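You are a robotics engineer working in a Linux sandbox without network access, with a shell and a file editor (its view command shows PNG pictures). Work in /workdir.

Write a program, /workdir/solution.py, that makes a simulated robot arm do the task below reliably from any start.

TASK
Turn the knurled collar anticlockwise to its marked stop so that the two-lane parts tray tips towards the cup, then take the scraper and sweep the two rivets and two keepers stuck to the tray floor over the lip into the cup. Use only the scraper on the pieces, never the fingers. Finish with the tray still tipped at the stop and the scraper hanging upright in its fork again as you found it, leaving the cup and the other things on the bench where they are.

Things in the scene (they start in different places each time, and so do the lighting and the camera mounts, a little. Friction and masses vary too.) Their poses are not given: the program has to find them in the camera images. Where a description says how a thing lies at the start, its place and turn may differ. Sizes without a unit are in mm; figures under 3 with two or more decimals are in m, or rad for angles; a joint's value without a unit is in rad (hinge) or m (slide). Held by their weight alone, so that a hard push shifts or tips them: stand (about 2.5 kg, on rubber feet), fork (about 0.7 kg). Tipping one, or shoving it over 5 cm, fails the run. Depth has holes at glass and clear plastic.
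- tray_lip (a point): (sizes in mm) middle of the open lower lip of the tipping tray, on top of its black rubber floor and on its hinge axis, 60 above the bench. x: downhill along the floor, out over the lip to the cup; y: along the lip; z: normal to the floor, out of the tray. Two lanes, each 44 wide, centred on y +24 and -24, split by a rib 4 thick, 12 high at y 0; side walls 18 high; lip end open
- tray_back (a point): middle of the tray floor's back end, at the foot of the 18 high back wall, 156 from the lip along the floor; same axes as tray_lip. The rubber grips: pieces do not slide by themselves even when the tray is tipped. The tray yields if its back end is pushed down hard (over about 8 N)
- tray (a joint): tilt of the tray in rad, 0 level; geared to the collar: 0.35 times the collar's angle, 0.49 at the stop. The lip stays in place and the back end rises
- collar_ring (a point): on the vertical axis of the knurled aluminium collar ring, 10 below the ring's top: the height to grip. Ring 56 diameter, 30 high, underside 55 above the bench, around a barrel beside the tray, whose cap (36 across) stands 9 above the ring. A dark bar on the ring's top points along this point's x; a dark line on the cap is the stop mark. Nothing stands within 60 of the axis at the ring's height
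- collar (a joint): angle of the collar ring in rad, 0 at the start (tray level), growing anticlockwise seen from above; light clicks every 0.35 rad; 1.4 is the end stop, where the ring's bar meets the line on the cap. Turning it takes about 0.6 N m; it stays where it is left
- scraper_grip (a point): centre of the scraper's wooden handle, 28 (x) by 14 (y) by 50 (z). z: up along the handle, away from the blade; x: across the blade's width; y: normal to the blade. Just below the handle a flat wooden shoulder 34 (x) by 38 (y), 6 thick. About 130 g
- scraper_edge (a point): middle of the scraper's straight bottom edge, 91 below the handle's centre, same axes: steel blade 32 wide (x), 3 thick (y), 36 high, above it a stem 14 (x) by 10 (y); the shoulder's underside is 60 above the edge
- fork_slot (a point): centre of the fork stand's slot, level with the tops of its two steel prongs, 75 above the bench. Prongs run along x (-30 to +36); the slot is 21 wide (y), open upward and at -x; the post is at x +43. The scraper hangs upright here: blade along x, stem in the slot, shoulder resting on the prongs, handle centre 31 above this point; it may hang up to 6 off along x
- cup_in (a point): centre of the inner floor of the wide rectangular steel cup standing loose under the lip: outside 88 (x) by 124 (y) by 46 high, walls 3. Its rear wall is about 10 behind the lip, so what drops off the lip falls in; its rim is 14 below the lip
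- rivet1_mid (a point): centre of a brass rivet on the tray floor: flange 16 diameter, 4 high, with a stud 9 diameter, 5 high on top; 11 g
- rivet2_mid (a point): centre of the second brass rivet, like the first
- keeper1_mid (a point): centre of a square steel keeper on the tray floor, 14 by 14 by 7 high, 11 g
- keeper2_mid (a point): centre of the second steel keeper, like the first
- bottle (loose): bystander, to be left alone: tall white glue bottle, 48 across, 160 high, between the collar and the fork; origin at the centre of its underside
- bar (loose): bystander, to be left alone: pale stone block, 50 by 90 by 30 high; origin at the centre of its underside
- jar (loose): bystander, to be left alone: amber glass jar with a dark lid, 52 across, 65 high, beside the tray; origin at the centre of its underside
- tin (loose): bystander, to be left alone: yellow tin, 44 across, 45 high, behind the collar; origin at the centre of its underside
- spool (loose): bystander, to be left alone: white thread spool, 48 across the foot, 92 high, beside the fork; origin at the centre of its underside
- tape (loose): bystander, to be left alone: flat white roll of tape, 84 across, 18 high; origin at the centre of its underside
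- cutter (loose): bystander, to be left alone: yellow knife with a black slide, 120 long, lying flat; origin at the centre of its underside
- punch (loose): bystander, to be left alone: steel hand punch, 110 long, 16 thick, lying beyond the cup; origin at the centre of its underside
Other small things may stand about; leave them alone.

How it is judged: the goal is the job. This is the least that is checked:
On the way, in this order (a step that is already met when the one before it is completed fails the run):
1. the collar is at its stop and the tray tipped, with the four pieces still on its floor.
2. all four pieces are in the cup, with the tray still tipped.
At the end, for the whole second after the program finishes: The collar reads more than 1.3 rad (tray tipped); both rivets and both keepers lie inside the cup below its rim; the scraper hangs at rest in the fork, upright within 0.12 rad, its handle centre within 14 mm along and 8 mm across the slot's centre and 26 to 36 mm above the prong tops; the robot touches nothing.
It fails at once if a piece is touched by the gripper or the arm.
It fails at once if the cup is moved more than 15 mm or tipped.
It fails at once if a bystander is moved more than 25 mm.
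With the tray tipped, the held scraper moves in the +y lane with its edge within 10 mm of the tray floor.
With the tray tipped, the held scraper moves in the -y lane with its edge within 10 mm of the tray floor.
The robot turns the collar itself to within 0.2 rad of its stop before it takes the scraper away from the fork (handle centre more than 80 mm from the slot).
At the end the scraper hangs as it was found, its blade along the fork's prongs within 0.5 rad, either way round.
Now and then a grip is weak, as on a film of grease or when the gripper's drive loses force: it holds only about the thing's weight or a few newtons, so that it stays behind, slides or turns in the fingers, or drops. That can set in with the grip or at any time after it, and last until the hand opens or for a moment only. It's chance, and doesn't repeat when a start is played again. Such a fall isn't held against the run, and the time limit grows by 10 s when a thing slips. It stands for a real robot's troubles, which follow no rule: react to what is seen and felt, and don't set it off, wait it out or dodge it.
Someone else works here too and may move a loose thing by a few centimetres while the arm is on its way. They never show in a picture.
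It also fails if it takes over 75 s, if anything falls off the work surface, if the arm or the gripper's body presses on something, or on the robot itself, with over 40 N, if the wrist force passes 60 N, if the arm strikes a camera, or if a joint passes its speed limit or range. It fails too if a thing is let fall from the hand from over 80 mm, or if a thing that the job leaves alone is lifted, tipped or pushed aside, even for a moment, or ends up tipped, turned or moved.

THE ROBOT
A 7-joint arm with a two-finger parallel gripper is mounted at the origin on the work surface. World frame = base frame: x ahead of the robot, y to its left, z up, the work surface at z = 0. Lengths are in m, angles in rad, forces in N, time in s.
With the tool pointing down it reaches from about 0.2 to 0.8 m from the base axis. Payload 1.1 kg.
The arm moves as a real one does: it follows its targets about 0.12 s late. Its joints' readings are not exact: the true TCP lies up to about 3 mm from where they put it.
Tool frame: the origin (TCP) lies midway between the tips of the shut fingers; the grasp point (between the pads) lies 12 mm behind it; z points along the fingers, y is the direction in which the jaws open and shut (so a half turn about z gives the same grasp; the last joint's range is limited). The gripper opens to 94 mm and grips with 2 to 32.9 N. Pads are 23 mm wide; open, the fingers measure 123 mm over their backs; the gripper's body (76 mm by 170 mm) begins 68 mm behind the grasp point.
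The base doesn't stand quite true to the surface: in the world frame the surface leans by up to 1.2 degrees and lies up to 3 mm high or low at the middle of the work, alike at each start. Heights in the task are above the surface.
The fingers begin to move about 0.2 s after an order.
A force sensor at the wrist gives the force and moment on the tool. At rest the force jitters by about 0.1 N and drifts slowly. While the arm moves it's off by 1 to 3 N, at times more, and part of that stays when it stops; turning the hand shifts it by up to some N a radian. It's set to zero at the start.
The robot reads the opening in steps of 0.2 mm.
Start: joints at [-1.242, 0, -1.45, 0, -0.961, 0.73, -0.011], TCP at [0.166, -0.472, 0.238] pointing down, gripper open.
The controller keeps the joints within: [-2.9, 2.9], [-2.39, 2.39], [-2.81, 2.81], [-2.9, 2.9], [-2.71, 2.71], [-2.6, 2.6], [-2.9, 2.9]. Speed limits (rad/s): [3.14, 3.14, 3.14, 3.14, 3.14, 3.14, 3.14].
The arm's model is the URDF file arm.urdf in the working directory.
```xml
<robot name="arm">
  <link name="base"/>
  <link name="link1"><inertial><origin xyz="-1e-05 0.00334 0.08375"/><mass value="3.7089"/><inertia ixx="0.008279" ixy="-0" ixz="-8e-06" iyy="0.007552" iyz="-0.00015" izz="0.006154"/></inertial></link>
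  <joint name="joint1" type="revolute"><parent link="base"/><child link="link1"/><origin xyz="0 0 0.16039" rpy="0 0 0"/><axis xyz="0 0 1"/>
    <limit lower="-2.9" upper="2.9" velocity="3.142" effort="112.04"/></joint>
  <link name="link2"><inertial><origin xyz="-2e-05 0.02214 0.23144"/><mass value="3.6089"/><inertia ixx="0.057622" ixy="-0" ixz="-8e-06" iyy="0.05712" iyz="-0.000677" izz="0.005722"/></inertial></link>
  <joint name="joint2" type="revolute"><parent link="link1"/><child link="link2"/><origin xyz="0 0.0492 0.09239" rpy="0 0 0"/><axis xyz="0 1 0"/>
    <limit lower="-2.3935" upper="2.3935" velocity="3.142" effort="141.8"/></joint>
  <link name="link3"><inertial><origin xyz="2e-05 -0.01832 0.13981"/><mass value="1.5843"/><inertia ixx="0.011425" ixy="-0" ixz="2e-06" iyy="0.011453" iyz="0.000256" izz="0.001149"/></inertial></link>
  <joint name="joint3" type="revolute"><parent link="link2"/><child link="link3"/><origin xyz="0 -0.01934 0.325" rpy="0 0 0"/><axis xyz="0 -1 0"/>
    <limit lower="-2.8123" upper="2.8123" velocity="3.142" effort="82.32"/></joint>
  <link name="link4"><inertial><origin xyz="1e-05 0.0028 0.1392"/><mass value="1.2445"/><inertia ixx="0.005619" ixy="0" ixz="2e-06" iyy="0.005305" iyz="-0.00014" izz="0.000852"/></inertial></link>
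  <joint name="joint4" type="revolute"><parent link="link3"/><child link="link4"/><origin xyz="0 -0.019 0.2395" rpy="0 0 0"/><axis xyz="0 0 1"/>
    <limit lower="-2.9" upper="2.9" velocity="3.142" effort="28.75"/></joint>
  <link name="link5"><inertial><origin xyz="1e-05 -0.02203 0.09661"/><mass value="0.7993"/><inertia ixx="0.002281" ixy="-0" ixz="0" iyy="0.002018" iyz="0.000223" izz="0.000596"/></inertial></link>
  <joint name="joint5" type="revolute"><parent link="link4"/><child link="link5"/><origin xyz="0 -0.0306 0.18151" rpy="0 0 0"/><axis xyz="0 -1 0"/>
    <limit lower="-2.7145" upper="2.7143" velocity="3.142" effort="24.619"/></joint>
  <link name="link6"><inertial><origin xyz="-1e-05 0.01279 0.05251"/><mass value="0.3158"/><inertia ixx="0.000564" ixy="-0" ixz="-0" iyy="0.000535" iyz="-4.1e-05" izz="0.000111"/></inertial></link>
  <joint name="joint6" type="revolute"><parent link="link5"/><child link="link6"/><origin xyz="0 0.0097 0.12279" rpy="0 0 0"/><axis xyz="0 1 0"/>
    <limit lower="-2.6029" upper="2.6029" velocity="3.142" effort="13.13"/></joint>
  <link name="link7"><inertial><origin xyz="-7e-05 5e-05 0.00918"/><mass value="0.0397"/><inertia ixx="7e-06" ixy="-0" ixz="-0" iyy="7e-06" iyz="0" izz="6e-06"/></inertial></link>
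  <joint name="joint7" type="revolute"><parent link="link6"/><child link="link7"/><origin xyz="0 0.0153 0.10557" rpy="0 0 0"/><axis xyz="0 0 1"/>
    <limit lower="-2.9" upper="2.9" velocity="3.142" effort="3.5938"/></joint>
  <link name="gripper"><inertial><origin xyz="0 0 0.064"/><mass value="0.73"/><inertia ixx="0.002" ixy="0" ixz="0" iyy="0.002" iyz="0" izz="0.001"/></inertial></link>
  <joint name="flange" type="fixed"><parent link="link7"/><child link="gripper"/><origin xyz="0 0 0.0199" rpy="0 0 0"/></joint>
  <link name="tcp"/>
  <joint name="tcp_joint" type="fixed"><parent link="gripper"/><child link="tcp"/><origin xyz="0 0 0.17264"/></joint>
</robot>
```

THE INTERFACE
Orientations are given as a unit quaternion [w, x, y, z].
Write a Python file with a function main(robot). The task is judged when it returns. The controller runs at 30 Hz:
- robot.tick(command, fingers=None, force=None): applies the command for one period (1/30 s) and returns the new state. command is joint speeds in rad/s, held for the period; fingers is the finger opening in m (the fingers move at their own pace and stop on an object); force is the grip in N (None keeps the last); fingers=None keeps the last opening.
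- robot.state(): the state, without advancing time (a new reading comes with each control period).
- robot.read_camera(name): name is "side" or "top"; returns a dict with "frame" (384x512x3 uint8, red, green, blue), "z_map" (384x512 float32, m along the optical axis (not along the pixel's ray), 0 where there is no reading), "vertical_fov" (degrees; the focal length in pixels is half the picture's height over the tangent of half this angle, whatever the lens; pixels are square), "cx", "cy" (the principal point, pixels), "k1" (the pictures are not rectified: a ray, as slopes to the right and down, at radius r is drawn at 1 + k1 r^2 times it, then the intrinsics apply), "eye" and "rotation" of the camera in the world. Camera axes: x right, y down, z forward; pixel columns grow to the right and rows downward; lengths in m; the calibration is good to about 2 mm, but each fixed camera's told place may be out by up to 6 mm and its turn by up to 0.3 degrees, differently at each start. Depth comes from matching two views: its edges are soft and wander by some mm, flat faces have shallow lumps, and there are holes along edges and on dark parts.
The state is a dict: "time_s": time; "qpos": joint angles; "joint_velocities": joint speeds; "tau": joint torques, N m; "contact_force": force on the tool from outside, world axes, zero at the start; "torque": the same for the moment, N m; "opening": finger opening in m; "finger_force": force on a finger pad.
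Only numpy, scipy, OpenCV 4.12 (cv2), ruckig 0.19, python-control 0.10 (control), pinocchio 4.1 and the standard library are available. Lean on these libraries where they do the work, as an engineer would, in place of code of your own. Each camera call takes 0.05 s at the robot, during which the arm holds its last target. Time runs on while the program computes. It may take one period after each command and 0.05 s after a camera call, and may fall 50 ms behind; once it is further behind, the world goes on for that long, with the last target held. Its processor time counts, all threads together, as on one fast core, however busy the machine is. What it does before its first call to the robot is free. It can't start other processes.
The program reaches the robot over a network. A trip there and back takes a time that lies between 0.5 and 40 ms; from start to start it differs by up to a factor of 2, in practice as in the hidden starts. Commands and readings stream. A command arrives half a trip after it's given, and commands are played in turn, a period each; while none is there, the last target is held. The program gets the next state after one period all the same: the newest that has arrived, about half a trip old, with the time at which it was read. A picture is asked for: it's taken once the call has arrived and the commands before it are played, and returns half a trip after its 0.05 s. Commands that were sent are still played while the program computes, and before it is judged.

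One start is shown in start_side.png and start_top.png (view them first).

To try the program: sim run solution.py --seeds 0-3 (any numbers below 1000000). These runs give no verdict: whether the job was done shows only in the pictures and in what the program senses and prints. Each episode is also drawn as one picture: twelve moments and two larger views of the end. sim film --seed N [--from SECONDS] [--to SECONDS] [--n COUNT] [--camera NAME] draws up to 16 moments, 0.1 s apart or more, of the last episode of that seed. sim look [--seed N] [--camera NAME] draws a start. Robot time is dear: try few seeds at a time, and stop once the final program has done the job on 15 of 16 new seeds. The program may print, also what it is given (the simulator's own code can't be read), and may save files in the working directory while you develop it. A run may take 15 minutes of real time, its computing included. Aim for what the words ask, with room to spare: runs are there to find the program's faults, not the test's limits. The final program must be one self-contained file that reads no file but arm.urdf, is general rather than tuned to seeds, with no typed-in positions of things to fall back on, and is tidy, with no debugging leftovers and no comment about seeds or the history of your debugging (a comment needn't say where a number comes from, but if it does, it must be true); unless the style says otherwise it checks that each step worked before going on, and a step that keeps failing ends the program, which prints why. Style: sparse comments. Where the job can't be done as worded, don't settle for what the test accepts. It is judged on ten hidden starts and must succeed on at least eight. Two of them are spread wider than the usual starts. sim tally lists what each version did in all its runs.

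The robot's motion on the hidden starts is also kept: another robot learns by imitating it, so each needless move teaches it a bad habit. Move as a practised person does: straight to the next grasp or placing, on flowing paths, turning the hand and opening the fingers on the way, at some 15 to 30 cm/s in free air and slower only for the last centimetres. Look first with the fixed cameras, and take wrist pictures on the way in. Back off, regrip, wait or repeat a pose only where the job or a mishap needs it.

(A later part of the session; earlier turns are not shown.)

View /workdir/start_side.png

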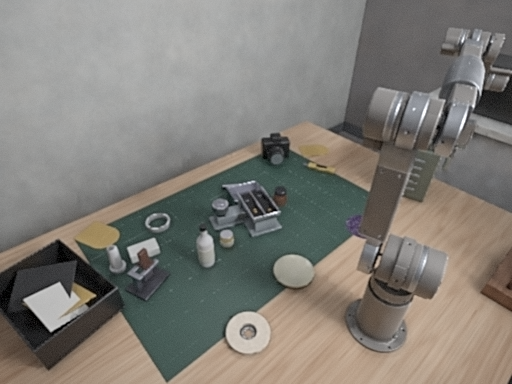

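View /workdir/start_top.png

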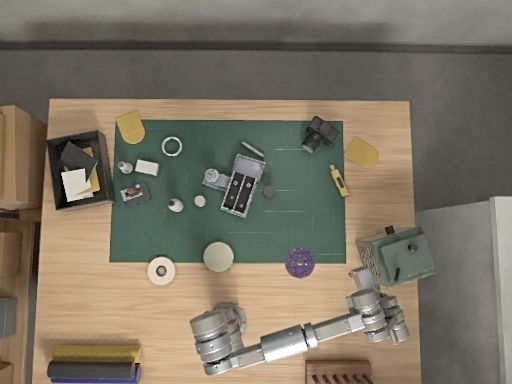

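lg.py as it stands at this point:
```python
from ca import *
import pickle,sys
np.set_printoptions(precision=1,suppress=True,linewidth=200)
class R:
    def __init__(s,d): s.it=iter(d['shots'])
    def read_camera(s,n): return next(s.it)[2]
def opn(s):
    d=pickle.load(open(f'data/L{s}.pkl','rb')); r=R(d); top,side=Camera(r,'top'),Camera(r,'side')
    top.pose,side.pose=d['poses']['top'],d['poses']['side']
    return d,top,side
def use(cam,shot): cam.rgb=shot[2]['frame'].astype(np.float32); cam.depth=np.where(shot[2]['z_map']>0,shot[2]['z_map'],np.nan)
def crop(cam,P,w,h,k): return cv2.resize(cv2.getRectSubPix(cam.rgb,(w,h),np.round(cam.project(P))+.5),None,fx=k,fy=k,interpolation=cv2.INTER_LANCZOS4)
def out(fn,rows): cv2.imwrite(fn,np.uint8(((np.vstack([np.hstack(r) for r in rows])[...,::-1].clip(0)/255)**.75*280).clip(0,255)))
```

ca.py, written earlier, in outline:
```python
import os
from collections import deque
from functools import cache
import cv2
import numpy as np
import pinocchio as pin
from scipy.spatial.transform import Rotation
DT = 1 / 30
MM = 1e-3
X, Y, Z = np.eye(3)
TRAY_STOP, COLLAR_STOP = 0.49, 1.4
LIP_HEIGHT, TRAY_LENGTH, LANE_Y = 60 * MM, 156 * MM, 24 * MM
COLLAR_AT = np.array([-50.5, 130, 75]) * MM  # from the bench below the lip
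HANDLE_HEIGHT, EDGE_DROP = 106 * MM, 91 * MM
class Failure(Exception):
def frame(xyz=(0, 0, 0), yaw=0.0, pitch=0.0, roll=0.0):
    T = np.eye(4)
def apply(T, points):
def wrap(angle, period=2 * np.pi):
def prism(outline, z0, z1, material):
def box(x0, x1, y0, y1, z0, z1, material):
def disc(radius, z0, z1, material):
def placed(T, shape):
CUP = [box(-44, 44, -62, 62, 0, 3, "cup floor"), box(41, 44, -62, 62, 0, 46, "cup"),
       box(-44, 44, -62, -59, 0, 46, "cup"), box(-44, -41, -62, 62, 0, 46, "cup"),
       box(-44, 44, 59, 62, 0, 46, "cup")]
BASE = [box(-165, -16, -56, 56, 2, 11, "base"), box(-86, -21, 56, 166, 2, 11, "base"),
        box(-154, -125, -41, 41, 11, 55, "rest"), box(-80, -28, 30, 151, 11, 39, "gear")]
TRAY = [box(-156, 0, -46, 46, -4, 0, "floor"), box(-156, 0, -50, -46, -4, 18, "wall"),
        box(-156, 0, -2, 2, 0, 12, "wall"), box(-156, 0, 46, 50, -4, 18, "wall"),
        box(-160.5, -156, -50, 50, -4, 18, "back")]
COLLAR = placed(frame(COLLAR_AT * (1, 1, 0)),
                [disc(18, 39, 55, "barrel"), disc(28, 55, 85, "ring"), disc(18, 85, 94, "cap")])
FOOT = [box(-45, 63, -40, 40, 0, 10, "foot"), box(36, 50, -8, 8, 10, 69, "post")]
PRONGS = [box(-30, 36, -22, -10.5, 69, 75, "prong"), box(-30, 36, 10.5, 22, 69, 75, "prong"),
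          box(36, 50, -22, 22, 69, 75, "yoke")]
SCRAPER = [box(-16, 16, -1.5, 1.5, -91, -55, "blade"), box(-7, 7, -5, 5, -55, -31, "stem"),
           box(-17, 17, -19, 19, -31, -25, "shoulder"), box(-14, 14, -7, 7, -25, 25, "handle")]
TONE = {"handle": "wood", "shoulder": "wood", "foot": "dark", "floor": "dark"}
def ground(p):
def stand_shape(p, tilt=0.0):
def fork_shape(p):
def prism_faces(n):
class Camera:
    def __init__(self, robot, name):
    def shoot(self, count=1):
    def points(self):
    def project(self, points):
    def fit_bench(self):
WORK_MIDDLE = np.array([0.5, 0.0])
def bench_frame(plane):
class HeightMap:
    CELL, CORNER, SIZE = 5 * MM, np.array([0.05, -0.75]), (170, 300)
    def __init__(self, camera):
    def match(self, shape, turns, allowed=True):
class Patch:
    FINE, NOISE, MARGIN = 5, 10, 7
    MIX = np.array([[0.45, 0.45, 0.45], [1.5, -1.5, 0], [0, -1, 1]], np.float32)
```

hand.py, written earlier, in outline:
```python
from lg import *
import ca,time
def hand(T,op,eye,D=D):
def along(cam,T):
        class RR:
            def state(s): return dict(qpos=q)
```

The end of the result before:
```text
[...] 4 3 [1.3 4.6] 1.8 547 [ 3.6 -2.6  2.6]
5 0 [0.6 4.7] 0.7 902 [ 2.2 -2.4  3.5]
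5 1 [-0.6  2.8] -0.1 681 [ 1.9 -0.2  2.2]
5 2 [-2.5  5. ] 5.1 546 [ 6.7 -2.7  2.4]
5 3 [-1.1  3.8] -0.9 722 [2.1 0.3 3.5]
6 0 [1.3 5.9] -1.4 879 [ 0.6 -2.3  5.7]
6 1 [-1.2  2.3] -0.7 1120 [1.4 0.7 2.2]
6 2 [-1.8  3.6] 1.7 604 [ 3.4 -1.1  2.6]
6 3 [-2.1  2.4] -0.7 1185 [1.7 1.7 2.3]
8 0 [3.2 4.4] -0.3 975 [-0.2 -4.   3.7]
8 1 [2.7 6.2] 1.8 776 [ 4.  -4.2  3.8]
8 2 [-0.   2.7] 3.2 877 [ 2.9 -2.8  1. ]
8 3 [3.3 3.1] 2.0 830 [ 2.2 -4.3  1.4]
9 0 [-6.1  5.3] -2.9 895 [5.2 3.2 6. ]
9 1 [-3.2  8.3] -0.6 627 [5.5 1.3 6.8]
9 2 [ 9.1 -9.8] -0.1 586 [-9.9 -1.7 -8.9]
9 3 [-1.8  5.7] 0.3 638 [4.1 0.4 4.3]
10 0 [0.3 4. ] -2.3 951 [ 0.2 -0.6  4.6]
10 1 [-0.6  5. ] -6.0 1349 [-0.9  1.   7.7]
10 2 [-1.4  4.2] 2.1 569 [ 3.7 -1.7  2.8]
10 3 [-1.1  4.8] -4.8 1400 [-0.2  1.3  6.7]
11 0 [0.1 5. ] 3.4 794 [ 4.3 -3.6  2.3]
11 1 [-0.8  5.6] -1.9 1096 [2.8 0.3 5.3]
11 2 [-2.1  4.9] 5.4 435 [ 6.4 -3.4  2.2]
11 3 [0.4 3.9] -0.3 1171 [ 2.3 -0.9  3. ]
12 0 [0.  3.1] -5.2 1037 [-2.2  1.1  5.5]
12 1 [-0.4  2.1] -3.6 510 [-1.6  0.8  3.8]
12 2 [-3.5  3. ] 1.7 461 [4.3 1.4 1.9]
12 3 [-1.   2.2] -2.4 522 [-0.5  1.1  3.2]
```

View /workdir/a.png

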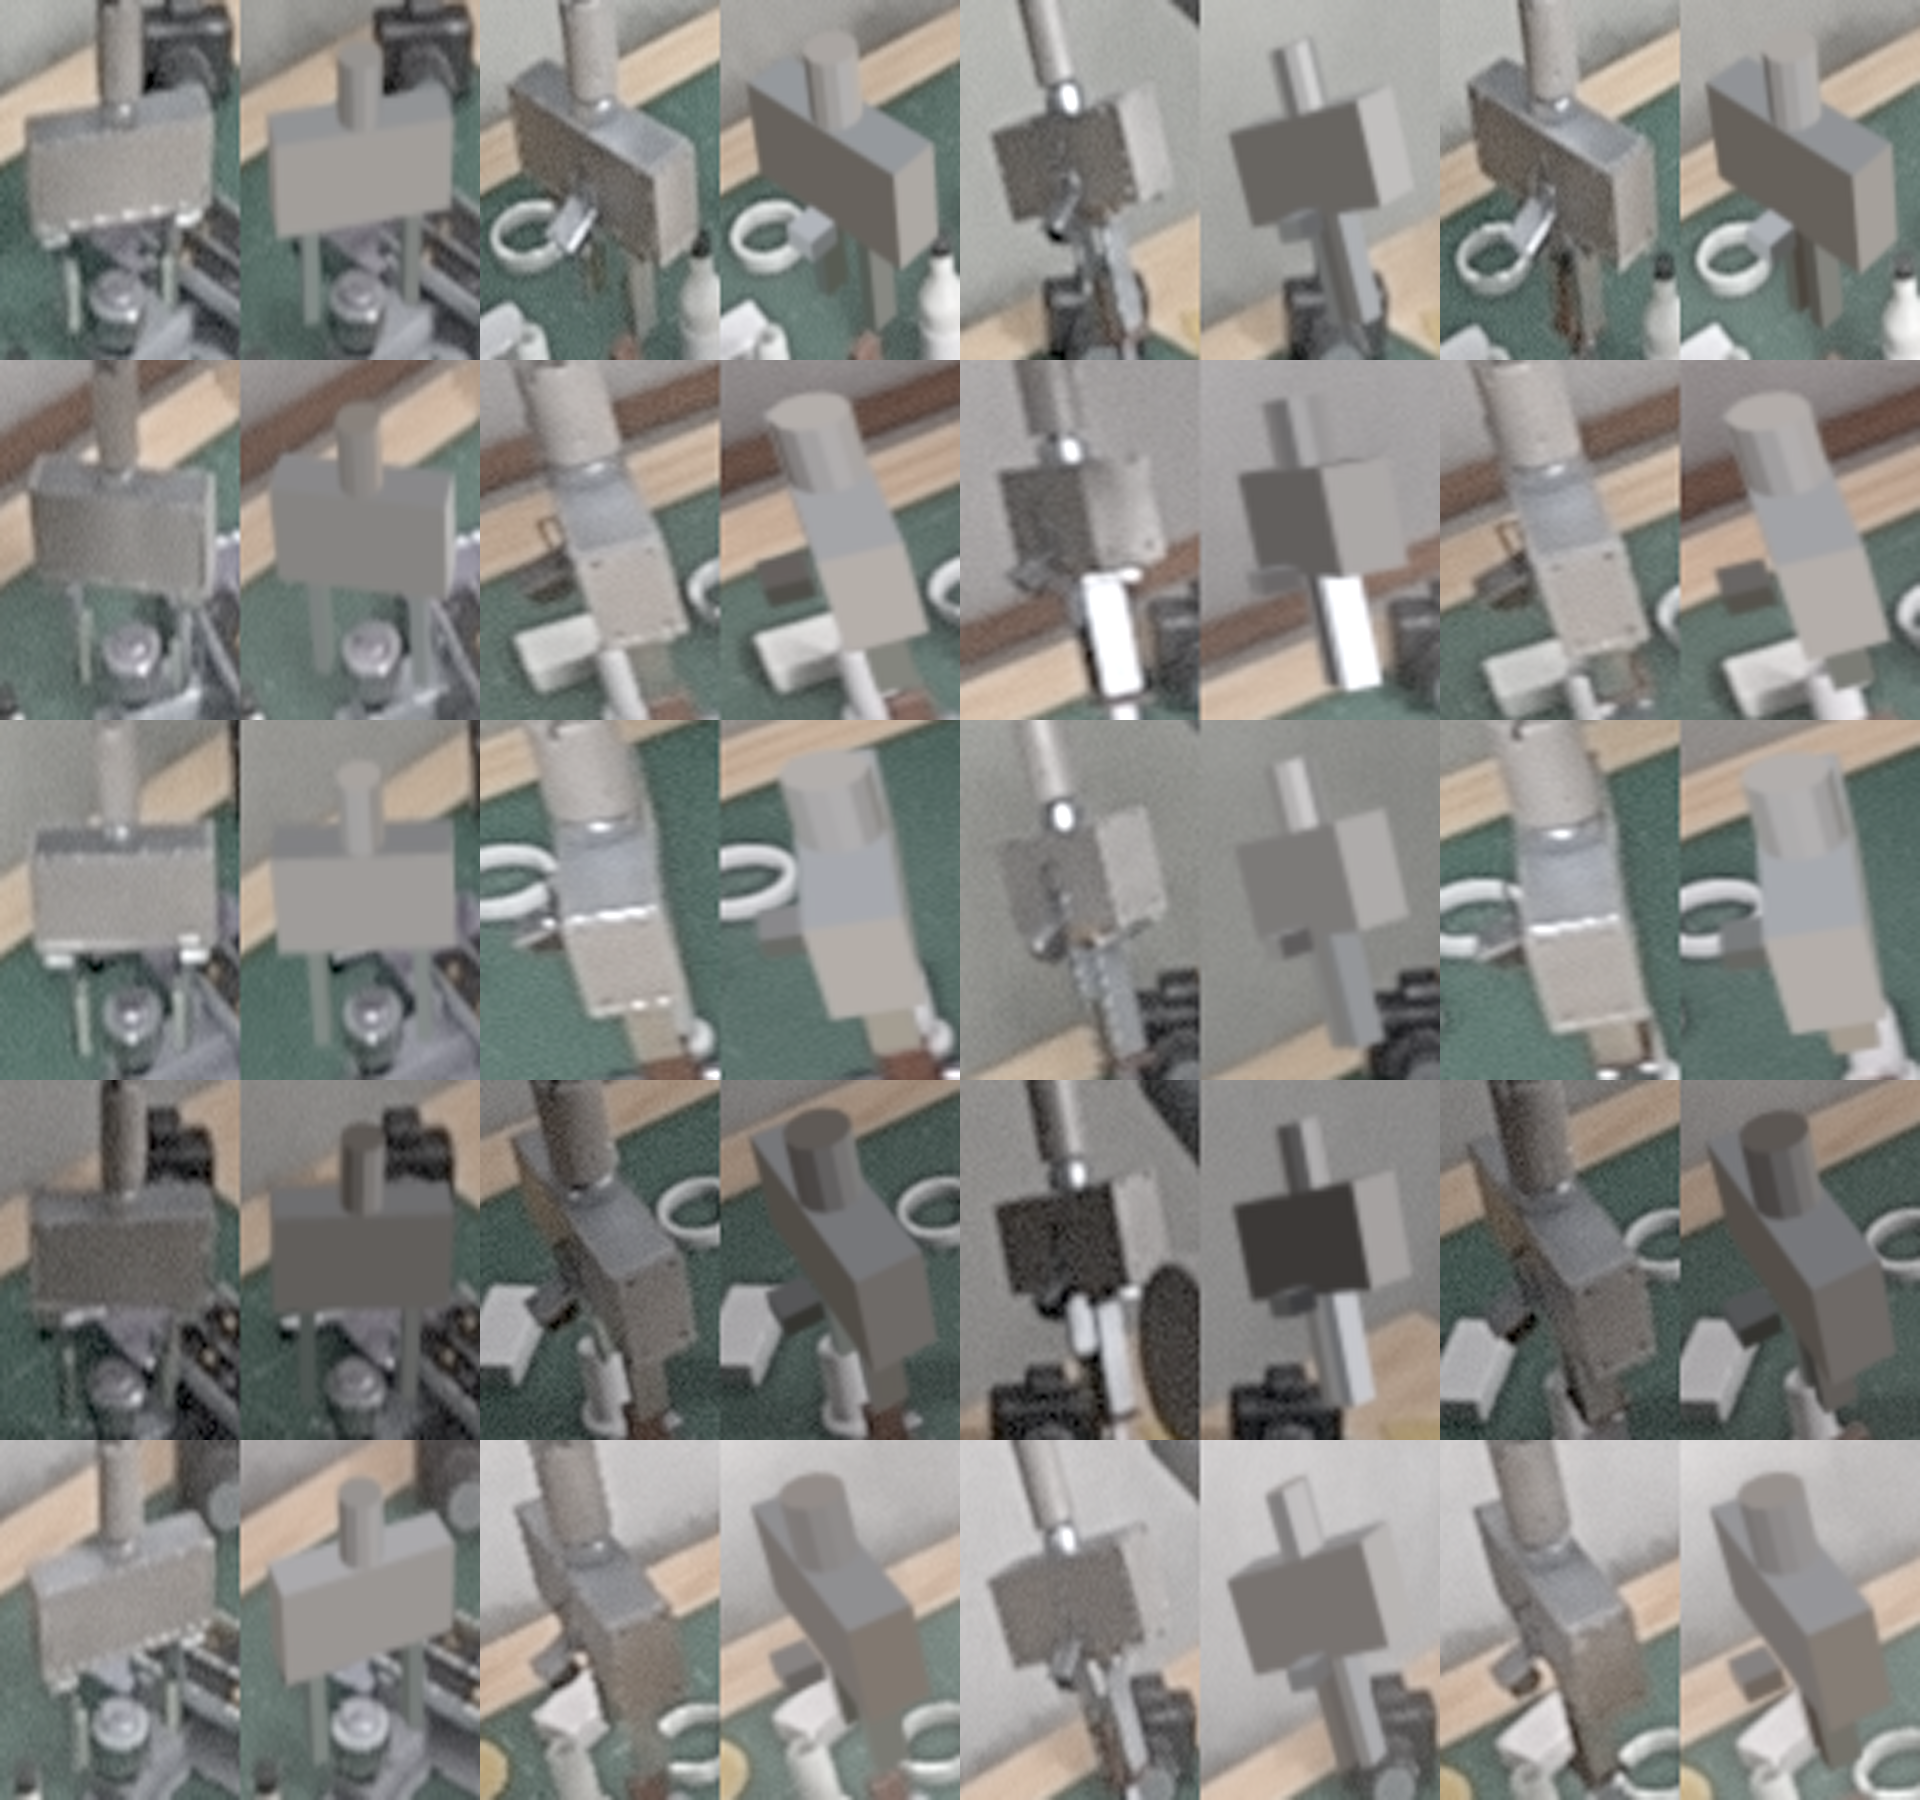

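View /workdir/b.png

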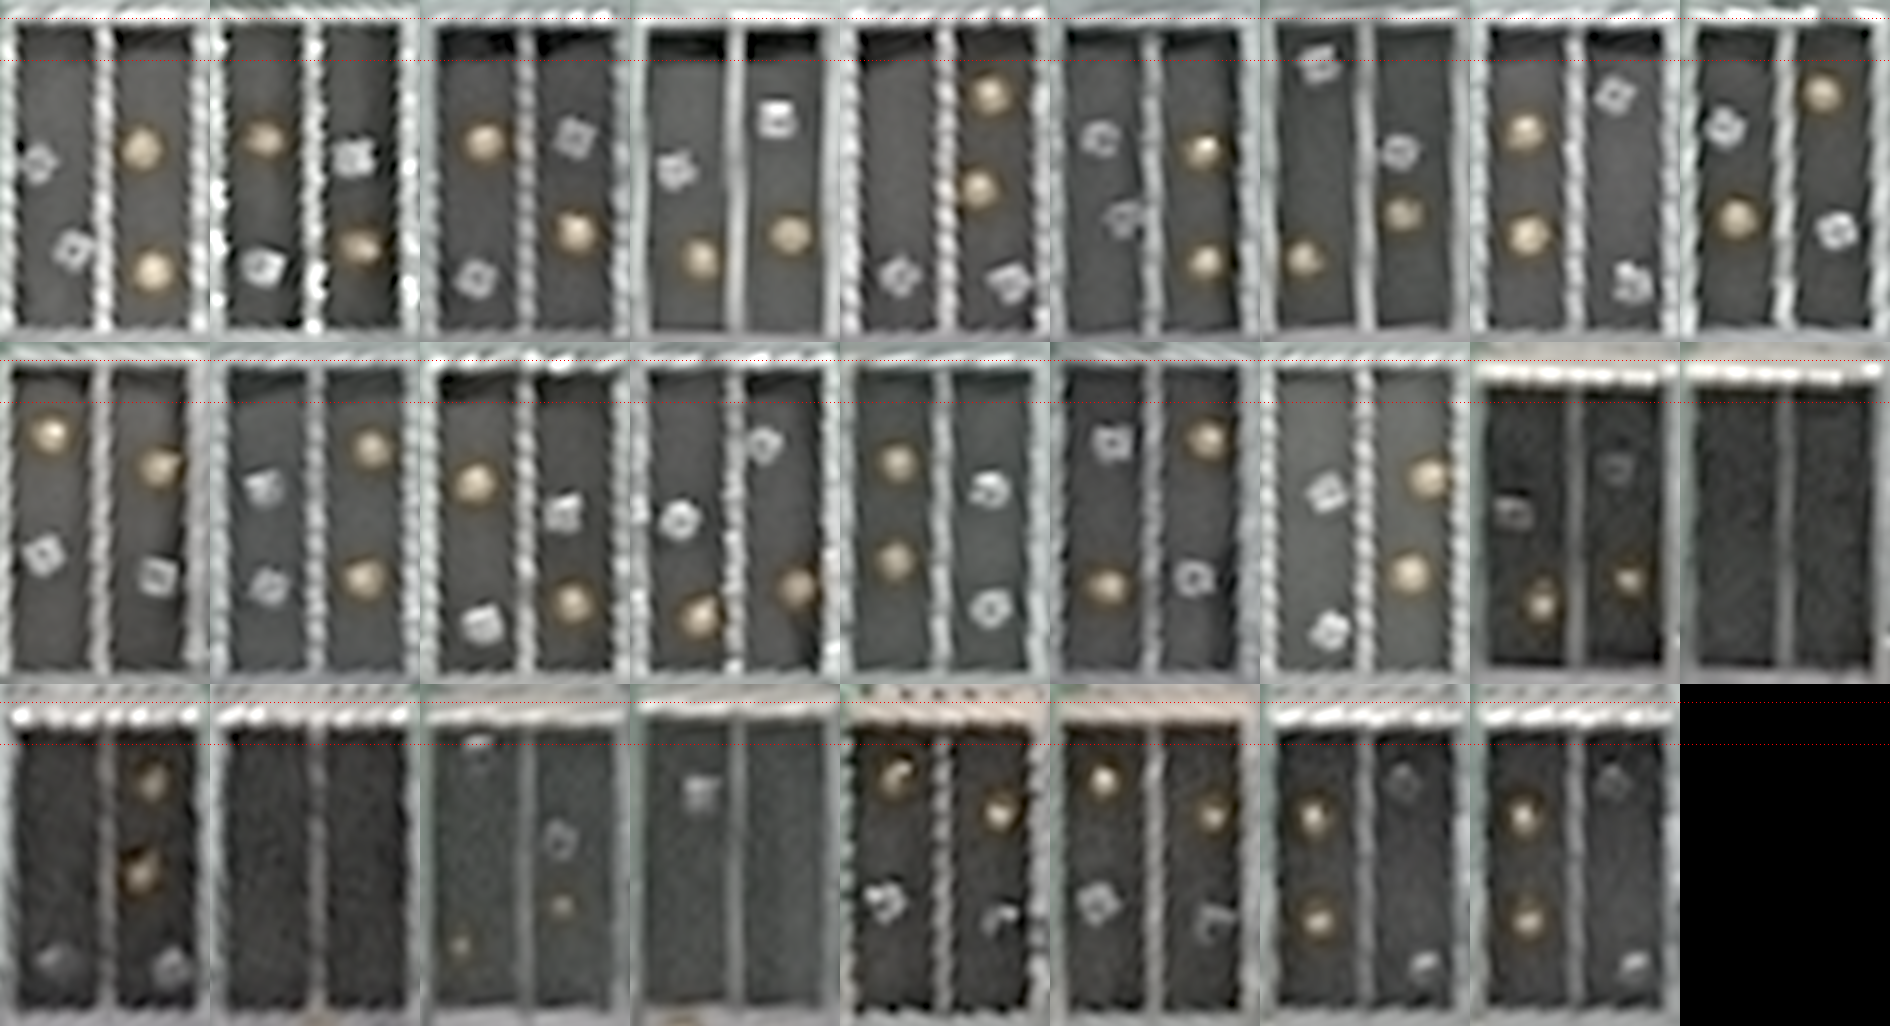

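```bash
cd /workdir; cat > df.py <<'E'
from lg import *
t=[]
for s in sys.argv[1:]:
    d,top,side=opn(s); a=top.rgb.copy(); T=[x for x in d['shots'][4:] if x[0]=='top']; S=[x for x in d['shots'][4:] if x[0]=='side']
    use(top,T[-1]); t.append((128+(top.rgb-a))[100:280,100:370]); a=side.rgb.copy(); use(side,S[2]); t.append((128+(side.rgb-a))[140:320,60:330])
t+=[0*t[0]]*(-len(t)%6)
cv2.imwrite('b.png',np.vstack([np.hstack(t[i:i+6]) for i in range(0,len(t),6)])[...,::-1].clip(0,255).astype(np.uint8))
E
python df.py 3 4 5 6 7 8 9 10 11 12; python - <<'E'
import pickle,numpy as np
np.set_printoptions(precision=2,suppress=True,linewidth=200)
r=pickle.load(open('/workdir/data/L7.pkl','rb'))['rec']; m=(r[:,0]>10.9)&(r[:,0]<11.95)
print(np.c_[r[m,0],r[m,9]*1e3,r[m,15],r[m,19]*1e3,r[m,20]])
E
```

View /workdir/b.png

```text
[[ 10.93 100.82   0.18  22.88   0.  ]
 [ 10.97 100.85   0.01  16.24   0.46]
 [ 11.   100.86   0.81  13.78  32.  ]
 [ 11.03 100.85   1.08  13.78  32.  ]
 [ 11.07 100.86   1.21  13.78  32.  ]
 [ 11.1  100.86   1.36  13.78  32.  ]
 [ 11.13 100.85   1.26  13.78  32.  ]
 [ 11.17 100.85   1.37  13.78  32.  ]
 [ 11.2  100.84   1.1   14.02  17.99]
 [ 11.23 100.85   0.35  14.02   5.9 ]
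 [ 11.27 100.85   0.28  14.02   3.78]
 [ 11.3  100.83  -0.1   14.02   3.4 ]
 [ 11.33 100.82  -0.    14.02   3.31]
 [ 11.37 100.94  -1.06  14.02   3.29]
 [ 11.4  101.75  -1.48  14.02   3.28]
 [ 11.43 103.7   -1.55  14.02   3.28]
 [ 11.47 106.95  -1.4   14.02   3.28]
 [ 11.5  111.41  -1.21  14.02   3.28]
 [ 11.53 116.96  -0.95  14.02   3.28]
 [ 11.57 123.33  -1.42  14.02   3.28]
 [ 11.6  130.25  -0.08  14.02   3.28]
 [ 11.63 137.44   0.15  14.02   3.28]
 [ 11.67 144.71  -0.47  13.78   3.24]
 [ 11.7  152.03   0.32   7.63   0.  ]
 [ 11.73 159.34   0.15   3.69   0.  ]
 [ 11.77 166.72  -1.14   1.97   0.  ]
 [ 11.8  174.25  -0.73   0.98   0.  ]
 [ 11.83 182.01  -1.1    0.49   0.  ]
 [ 11.87 190.1   -0.48   0.49   0.  ]
 [ 11.9  198.5    0.19   0.49   0.  ]
 [ 11.93 207.08   0.5    0.49   0.  ]]
```

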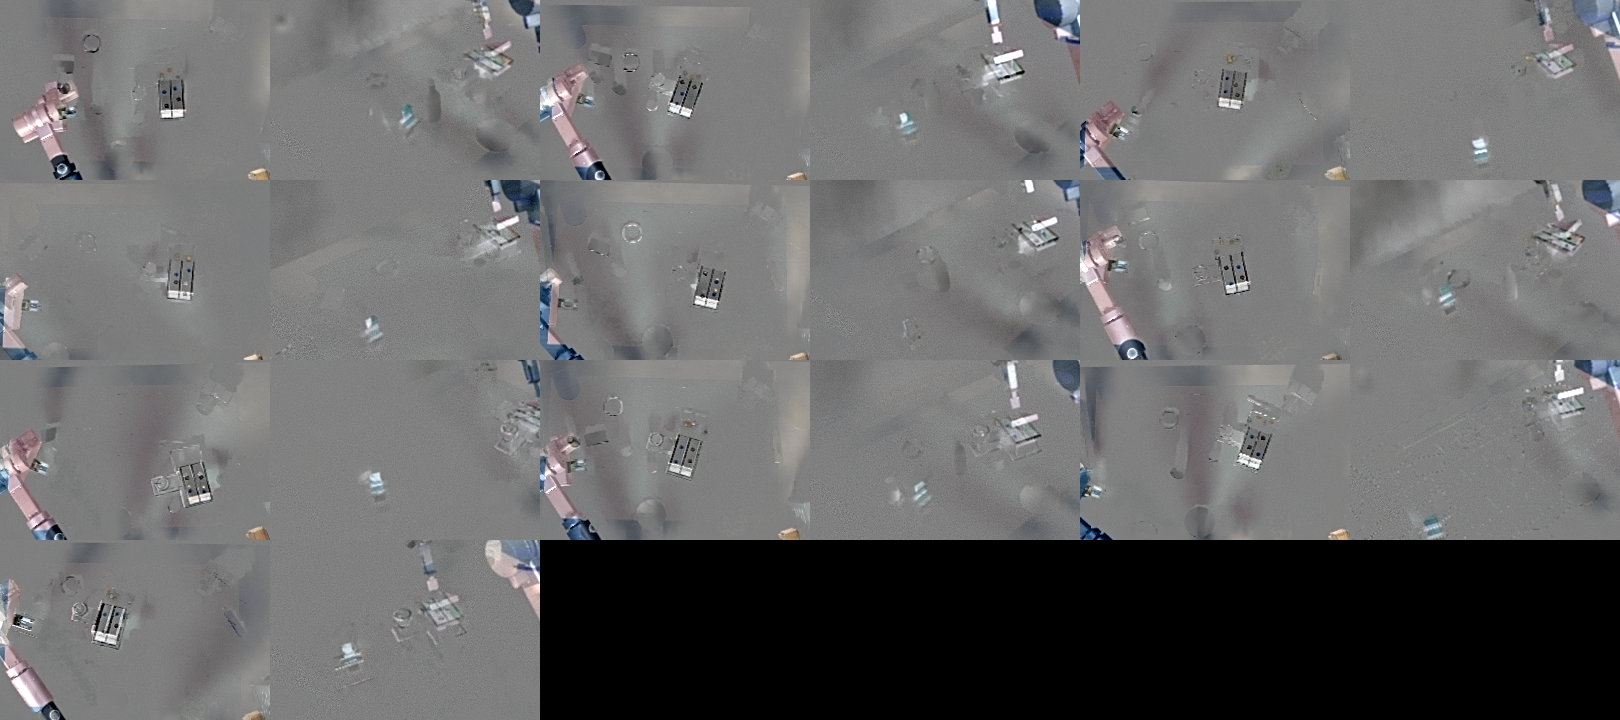

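```bash
cd /workdir; cat > hand.py <<'E'
from lg import *
import ca,time,copy
D=dict(bx=83,by=21.5,z0=83,z1=158.5,r=20)
def body(D):
    bx,by,z0,z1,r=D.values()
    return [box(-bx,bx,-by,by,z0,z1,'body'),disc(r,z1,200,'wrist')]
def hid(op): o=op*500+15; return [box(-o,o,-12,12,-12,68,'f'),box(-85,85,-12,12,68,76,'rail'),box(-15,15,-55,-24,65,105,'h'),disc(23,195,260,'arm')]
def along(cam,T):
    Ti=np.linalg.inv(T); o=apply(Ti,cam.pose[:3,3]); uv=cam.project(apply(T,(0,0,.113))).astype(int)
    w=np.s_[max(uv[1]-50,0):uv[1]+50,max(uv[0]-50,0):uv[0]+50]
    d=cam.rays[w]@(Ti[:3,:3]@cam.pose[:3,:3]).T
    a,b=(np.array([-.083,-.021,.083])-o)/d,(np.array([.083,.021,.1585])-o)/d
    t0,t1=np.minimum(a,b).max(-1),np.maximum(a,b).min(-1)
    m=cv2.erode(np.uint8(t0<t1),np.ones((7,7)))>0
    r=(cam.depth[w]-t0)[m]; r=r[abs(r)<.025]
    return np.median(r),len(r)
M=pin.buildModelFromUrdf('arm.urdf')
def handT(d,t):
    q=d['ticks'][t[1]-1][3]['qpos']*.4+.6*d['ticks'][t[1]][3]['qpos']
    class RR:
        def state(s): return dict(qpos=q)
    a=Arm(RR(),M,d['bench']); return frame(a.pose[:3],*a.pose[3:])
if __name__=='__main__':
  items=[]
  for s in (3,4,5,6,8,9,10,11,12):
    d,top,side=opn(s); bg=side.rgb.copy()
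    for k,t in enumerate([x for x in d['shots'][4:] if x[0]=='side']):
        if k in(2,4): continue
        c=copy.copy(side); use(c,t); items.append([s,k,c,bg,handT(d,t),d['rec'][t[1]-1,19],np.zeros(2)])
  st=np.array([MM,MM])
  def mk(it,Dd=None):
    s,k,c,bg,T,op,p=it; v=T[:3,3]+.11*Z-c.pose[:3,3]; v/=np.linalg.norm(v); u=np.cross(v,Z); u/=np.linalg.norm(u); B=np.c_[u,np.cross(u,v)]
    return (lambda p:placed(frame(B@p[:2])@T,body(dict(zip(D,p[2:])) if len(p)>2 else D))),B,v
  for rnd in range(3):
    HH=gg=0; cs=[]
    for it in items:
        f,B,v=mk(it); it[6],cost=fit(it[2],f,it[6],st,backdrop=it[3],hidden=placed(it[4],hid(it[5]))); pt=ca.LAST; cs.append(cost)
        pt.step(f,np.r_[it[6],list(D.values())],np.r_[st,np.ones(len(D))]); H,g=pt.H,pt.g; Hi=np.linalg.inv(H[:2,:2])
        HH=HH+H[2:,2:]-H[2:,:2]@Hi@H[:2,2:]; gg=gg+g[2:]-H[2:,:2]@Hi@g[:2]
    HH[3,3]+=1e9
    for kk,x in zip(D,np.clip(2*np.linalg.solve(HH,gg),-3,3)): D[kk]+=x
    print(np.mean(cs),{a:round(float(b),1) for a,b in D.items()})
  for it in items:
    f,B,v=mk(it); off=B@it[6]; r,n=along(it[2],frame(off)@it[4]); o=[]
    for g in ([9,9],[-9,9],[9,-9],[-9,-9]):
        t=time.process_time(); o.append(abs(fit(it[2],f,it[6]+np.array(g)*MM,st,backdrop=it[3],hidden=placed(it[4],hid(it[5])),rounds=12)[0]-it[6]).max()*1e3)
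    print(it[0],it[1],it[6]*1e3,round(r*1e3,1),n,(off+r*v)*1e3,np.array(o),round(time.process_time()-t,3))
E
cat > ih.py <<'E'
from hand import *
SC=placed(frame(yaw=np.pi/2),SCRAPER[:3]); st=np.array([MM,MM,.015])
for s in (3,4,5,6,8,9,10,11,12):
    d,top,side=opn(s); S=[x for x in d['shots'][4:] if x[0]=='side']; bg=side.rgb.copy()
    for k in (2,3):
        use(side,S[k]); T=handT(d,S[k]); f=lambda p:placed(T@frame((0,p[0],p[1]),roll=p[2]),SC); ctx=dict(backdrop=bg,hidden=placed(T,hid(.014)[:1]+body(D)))
        o=[]
        for g in ([0,.005,0],[0,.017,0],[0,.005,.15],[0,.03,0]):
            t=time.process_time();p,m=fit(side,f,g,st,**ctx); e=apply(frame((0,p[0],p[1]),roll=p[2]),(0,0,-.091))*1e3+[0,0,86]; o.append(np.r_[e[1:],p[2]*57,m*10])
        print(s,k,*o,round(time.process_time()-t,3)); bg=side.rgb.copy()
E
python hand.py > o0.txt & python ih.py; wait; cat o0.txt
```

```text
3 2 [-2.1  3.  -0.2  2.2] [-2.8  2.9 -1.1  2.2] [-2.7  2.8 -1.2  2.3] [-2.7  2.5 -0.8  2.7] 0.018
3 3 [ 1.2  0.2 -0.8  2.8] [ 1.   0.4 -0.9  2.8] [ 1.2  0.5 -0.7  2.8] [2.7 6.5 2.9 4.2] 0.019
4 2 [ 2.4  1.7 -0.3  4. ] [ 2.4  1.7 -0.3  4.1] [ 2.5  1.6 -0.2  4. ] [ 2.1 10.  -1.5 12. ] 0.018
4 3 [ 4.4 -1.2 -0.3  3.7] [ 4.5 -0.7 -0.2  3.7] [ 4.5 -1.1 -0.2  3.7] [ 4.6  5.2 -0.6  7.2] 0.019
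5 2 [-0.1  2.2 -0.8  2.6] [-0.3  2.1 -1.4  2.7] [-0.1  2.2 -1.   2.6] [-1.1  4.7 -2.6  5.2] 0.017
5 3 [-0.5  0.5 -1.3  6.1] [-0.4  0.6 -1.2  6.1] [-0.2  0.5 -1.   6.2] [-0.7  1.1 -1.5  7.8] 0.018
6 2 [2.2 3.4 1.3 3.1] [2.1 3.4 1.1 3.1] [2.2 3.4 1.2 3.1] [ 1.3 11.7 -2.8 10. ] 0.017
6 3 [ 2.2  0.5 -1.   2.4] [ 2.2  0.4 -0.8  2.4] [ 2.2  0.4 -0.8  2.4] [3.1 4.5 1.  4.4] 0.02
8 2 [-2.6  1.3 -0.6  3.1] [-1.9  1.6  1.   3. ] [ 0.2 -0.1 -5.6  5.1] [-2.8  7.5 -2.6  6.7] 0.018
8 3 [0.8 0.1 1.1 5.4] [-0.6  2.5 -0.7  5.5] [-0.  -0.4 -0.3  5.4] [-2.  28.2 -7.4  7.1] 0.019
9 2 [-8.5  6.  -3.7  3.5] [-8.2  6.2 -3.1  3.4] [-6.8  6.5 -1.9  3.7] [-8.7 20.1 -2.6  8.4] 0.019
9 3 [ 1.4 -1.3 -0.4  6.4] [ 1.3 -0.9 -0.4  6.6] [ 1.4 -1.4 -0.4  6.3] [ 0.4  6.2 -1.4  9. ] 0.019
10 2 [ 2.3  0.8 -0.1  2.2] [2.4 0.9 0.2 2.2] [ 2.3  0.8 -0.   2.2] [ 2.2  8.9 -1.2  7.5] 0.016
10 3 [1.1 0.8 0.7 3.8] [ 0.3  1.4 -1.6  3.8] [ 0.9  1.  -0.4  3.9] [-2.4  6.9 -8.6  7.3] 0.019
11 2 [-2.2  3.9 -0.9  4. ] [-2.1  3.9 -0.8  4. ] [-2.1  3.9 -0.6  4. ] [-2.7  4.9 -2.1  7.8] 0.016
11 3 [ 0.2 -0.   0.7  3.4] [0.3 0.  0.8 3.4] [0.3 0.1 0.8 3.3] [0.3 1.  1.1 4.9] 0.02
12 2 [-2.  -0.5 -0.7  2.4] [-2.1 -0.5 -0.8  2.4] [-2.  -0.5 -0.6  2.4] [-2.2  8.2 -0.8  8. ] 0.017
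12 3 [ 0.  -2.9 -1.2  3.5] [-0.1 -3.  -1.3  3.6] [ 0.7 -2.9 -0.6  3.6] [-1.2  6.6 -2.8  8.3] 0.018
0.3616729 {'bx': 83.4, 'by': 21.2, 'z0': 84.6, 'z1': 158.5, 'r': 20.3}
0.35899812 {'bx': 83.5, 'by': 21.3, 'z0': 85.1, 'z1': 158.5, 'r': 20.4}
0.358449 {'bx': 83.5, 'by': 21.2, 'z0': 85.3, 'z1': 158.5, 'r': 20.4}
3 0 [ 1.7 -1.4] 5.7 845 [ 1.8 -3.9 -4.3] [0.2 0.2 0.2 0.1] 0.023
3 1 [-0.6 -0.5] 5.2 1295 [ 3.7 -1.4 -3.5] [0.1 0.2 0.1 0.2] 0.044
3 3 [-1.1 -3.2] 6.2 1340 [ 3.3 -0.6 -6.2] [0.1 0.1 0.  0.1] 0.045
4 0 [ 0.1 -2.3] 5.4 878 [ 2.5 -1.9 -5. ] [0.2 0.1 0.1 0.1] 0.02
4 1 [ 1.6 -0.7] 0.5 531 [-0.6 -1.5 -0.9] [0.1 0.2 0.2 0.5] 0.033
4 3 [ 1.2 -1.5] 1.5 560 [-0.2 -1.2 -2.1] [0.2 0.  0.2 1. ] 0.043
5 0 [-0.3 -1. ] 4.7 793 [ 2.9 -1.8 -3.4] [0.3 0.3 0.2 0.3] 0.019
5 1 [-0.8 -2.4] -0.3 693 [-1.3  1.5 -1.6] [0.1 0.1 0.1 0.1] 0.025
5 3 [-1.3 -1.8] -0.6 733 [-0.9  1.8 -1. ] [5.3 0.1 1.1 0.2] 0.041
6 0 [ 0.9 -2. ] 3.8 781 [ 0.9 -2.1 -3.7] [0.2 0.1 0.2 0.1] 0.019
6 1 [-1.  -2.5] 1.0 1069 [-0.5  1.3 -2.6] [0.1 0.1 0.2 0.1] 0.048
6 3 [-1.5 -2.9] 1.1 1136 [-0.4  1.8 -2.9] [0.  0.  0.1 0. ] 0.043
8 0 [ 2.8 -1.4] 4.1 857 [ 0.1 -3.7 -3.6] [0.  0.1 0.1 0.1] 0.027
8 1 [ 4.1 -1.1] 2.4 741 [-0.2 -4.3 -2.3] [0.2 0.4 0.1 0.3] 0.044
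8 3 [ 4.9 -3.8] 3.2 784 [-1.2 -4.8 -4.9] [0.2 0.4 0.4 3.6] 0.052
9 0 [-5.9 -0.6] 1.9 797 [ 5.4  2.6 -1.6] [0.  0.1 0.  0.1] 0.02
9 1 [-3.2  3.5] -1.0 628 [2.4 2.5 3.4] [0.1 0.1 0.3 0.4] 0.037
9 3 [-2.   0.5] 0.1 649 [1.  1.8 0.3] [0.1 0.1 0.1 0.1] 0.033
10 0 [-0.4 -1.8] 2.2 847 [ 0.8 -0.2 -2.7] [0. 0. 0. 0.] 0.016
10 1 [-1.2  0.5] -1.8 1250 [-0.6  1.5  1.6] [0.3 0.2 0.1 0. ] 0.057
10 3 [-1.8  1. ] -0.9 1297 [0.6 1.6 1.3] [0.2 0.3 0.6 0.3] 0.051
11 0 [-0.5 -2.5] 8.0 706 [ 4.5 -3.  -6.5] [0.1 0.  0.  0.1] 0.021
11 1 [-0.7  0.6] -1.0 1102 [-0.1  0.7  1.1] [0.  0.1 0.1 0.1] 0.036
11 3 [ 0.6 -1.1] 0.6 1165 [-0.5 -0.5 -1.2] [0.2 0.1 0.1 0.1] 0.043
12 0 [ 0.5 -1.5] -1.4 932 [-2.1  0.4 -0.4] [0.1 0.1 0.1 0.1] 0.023
12 1 [-0.9 -2.8] -3.4 508 [-4.   1.9 -0.4] [0.1 0.  0.1 0. ] 0.02
12 3 [-1.4 -3. ] -2.5 526 [-3.3  2.2 -1.1] [0.1 0.1 0.1 0.1] 0.023
```

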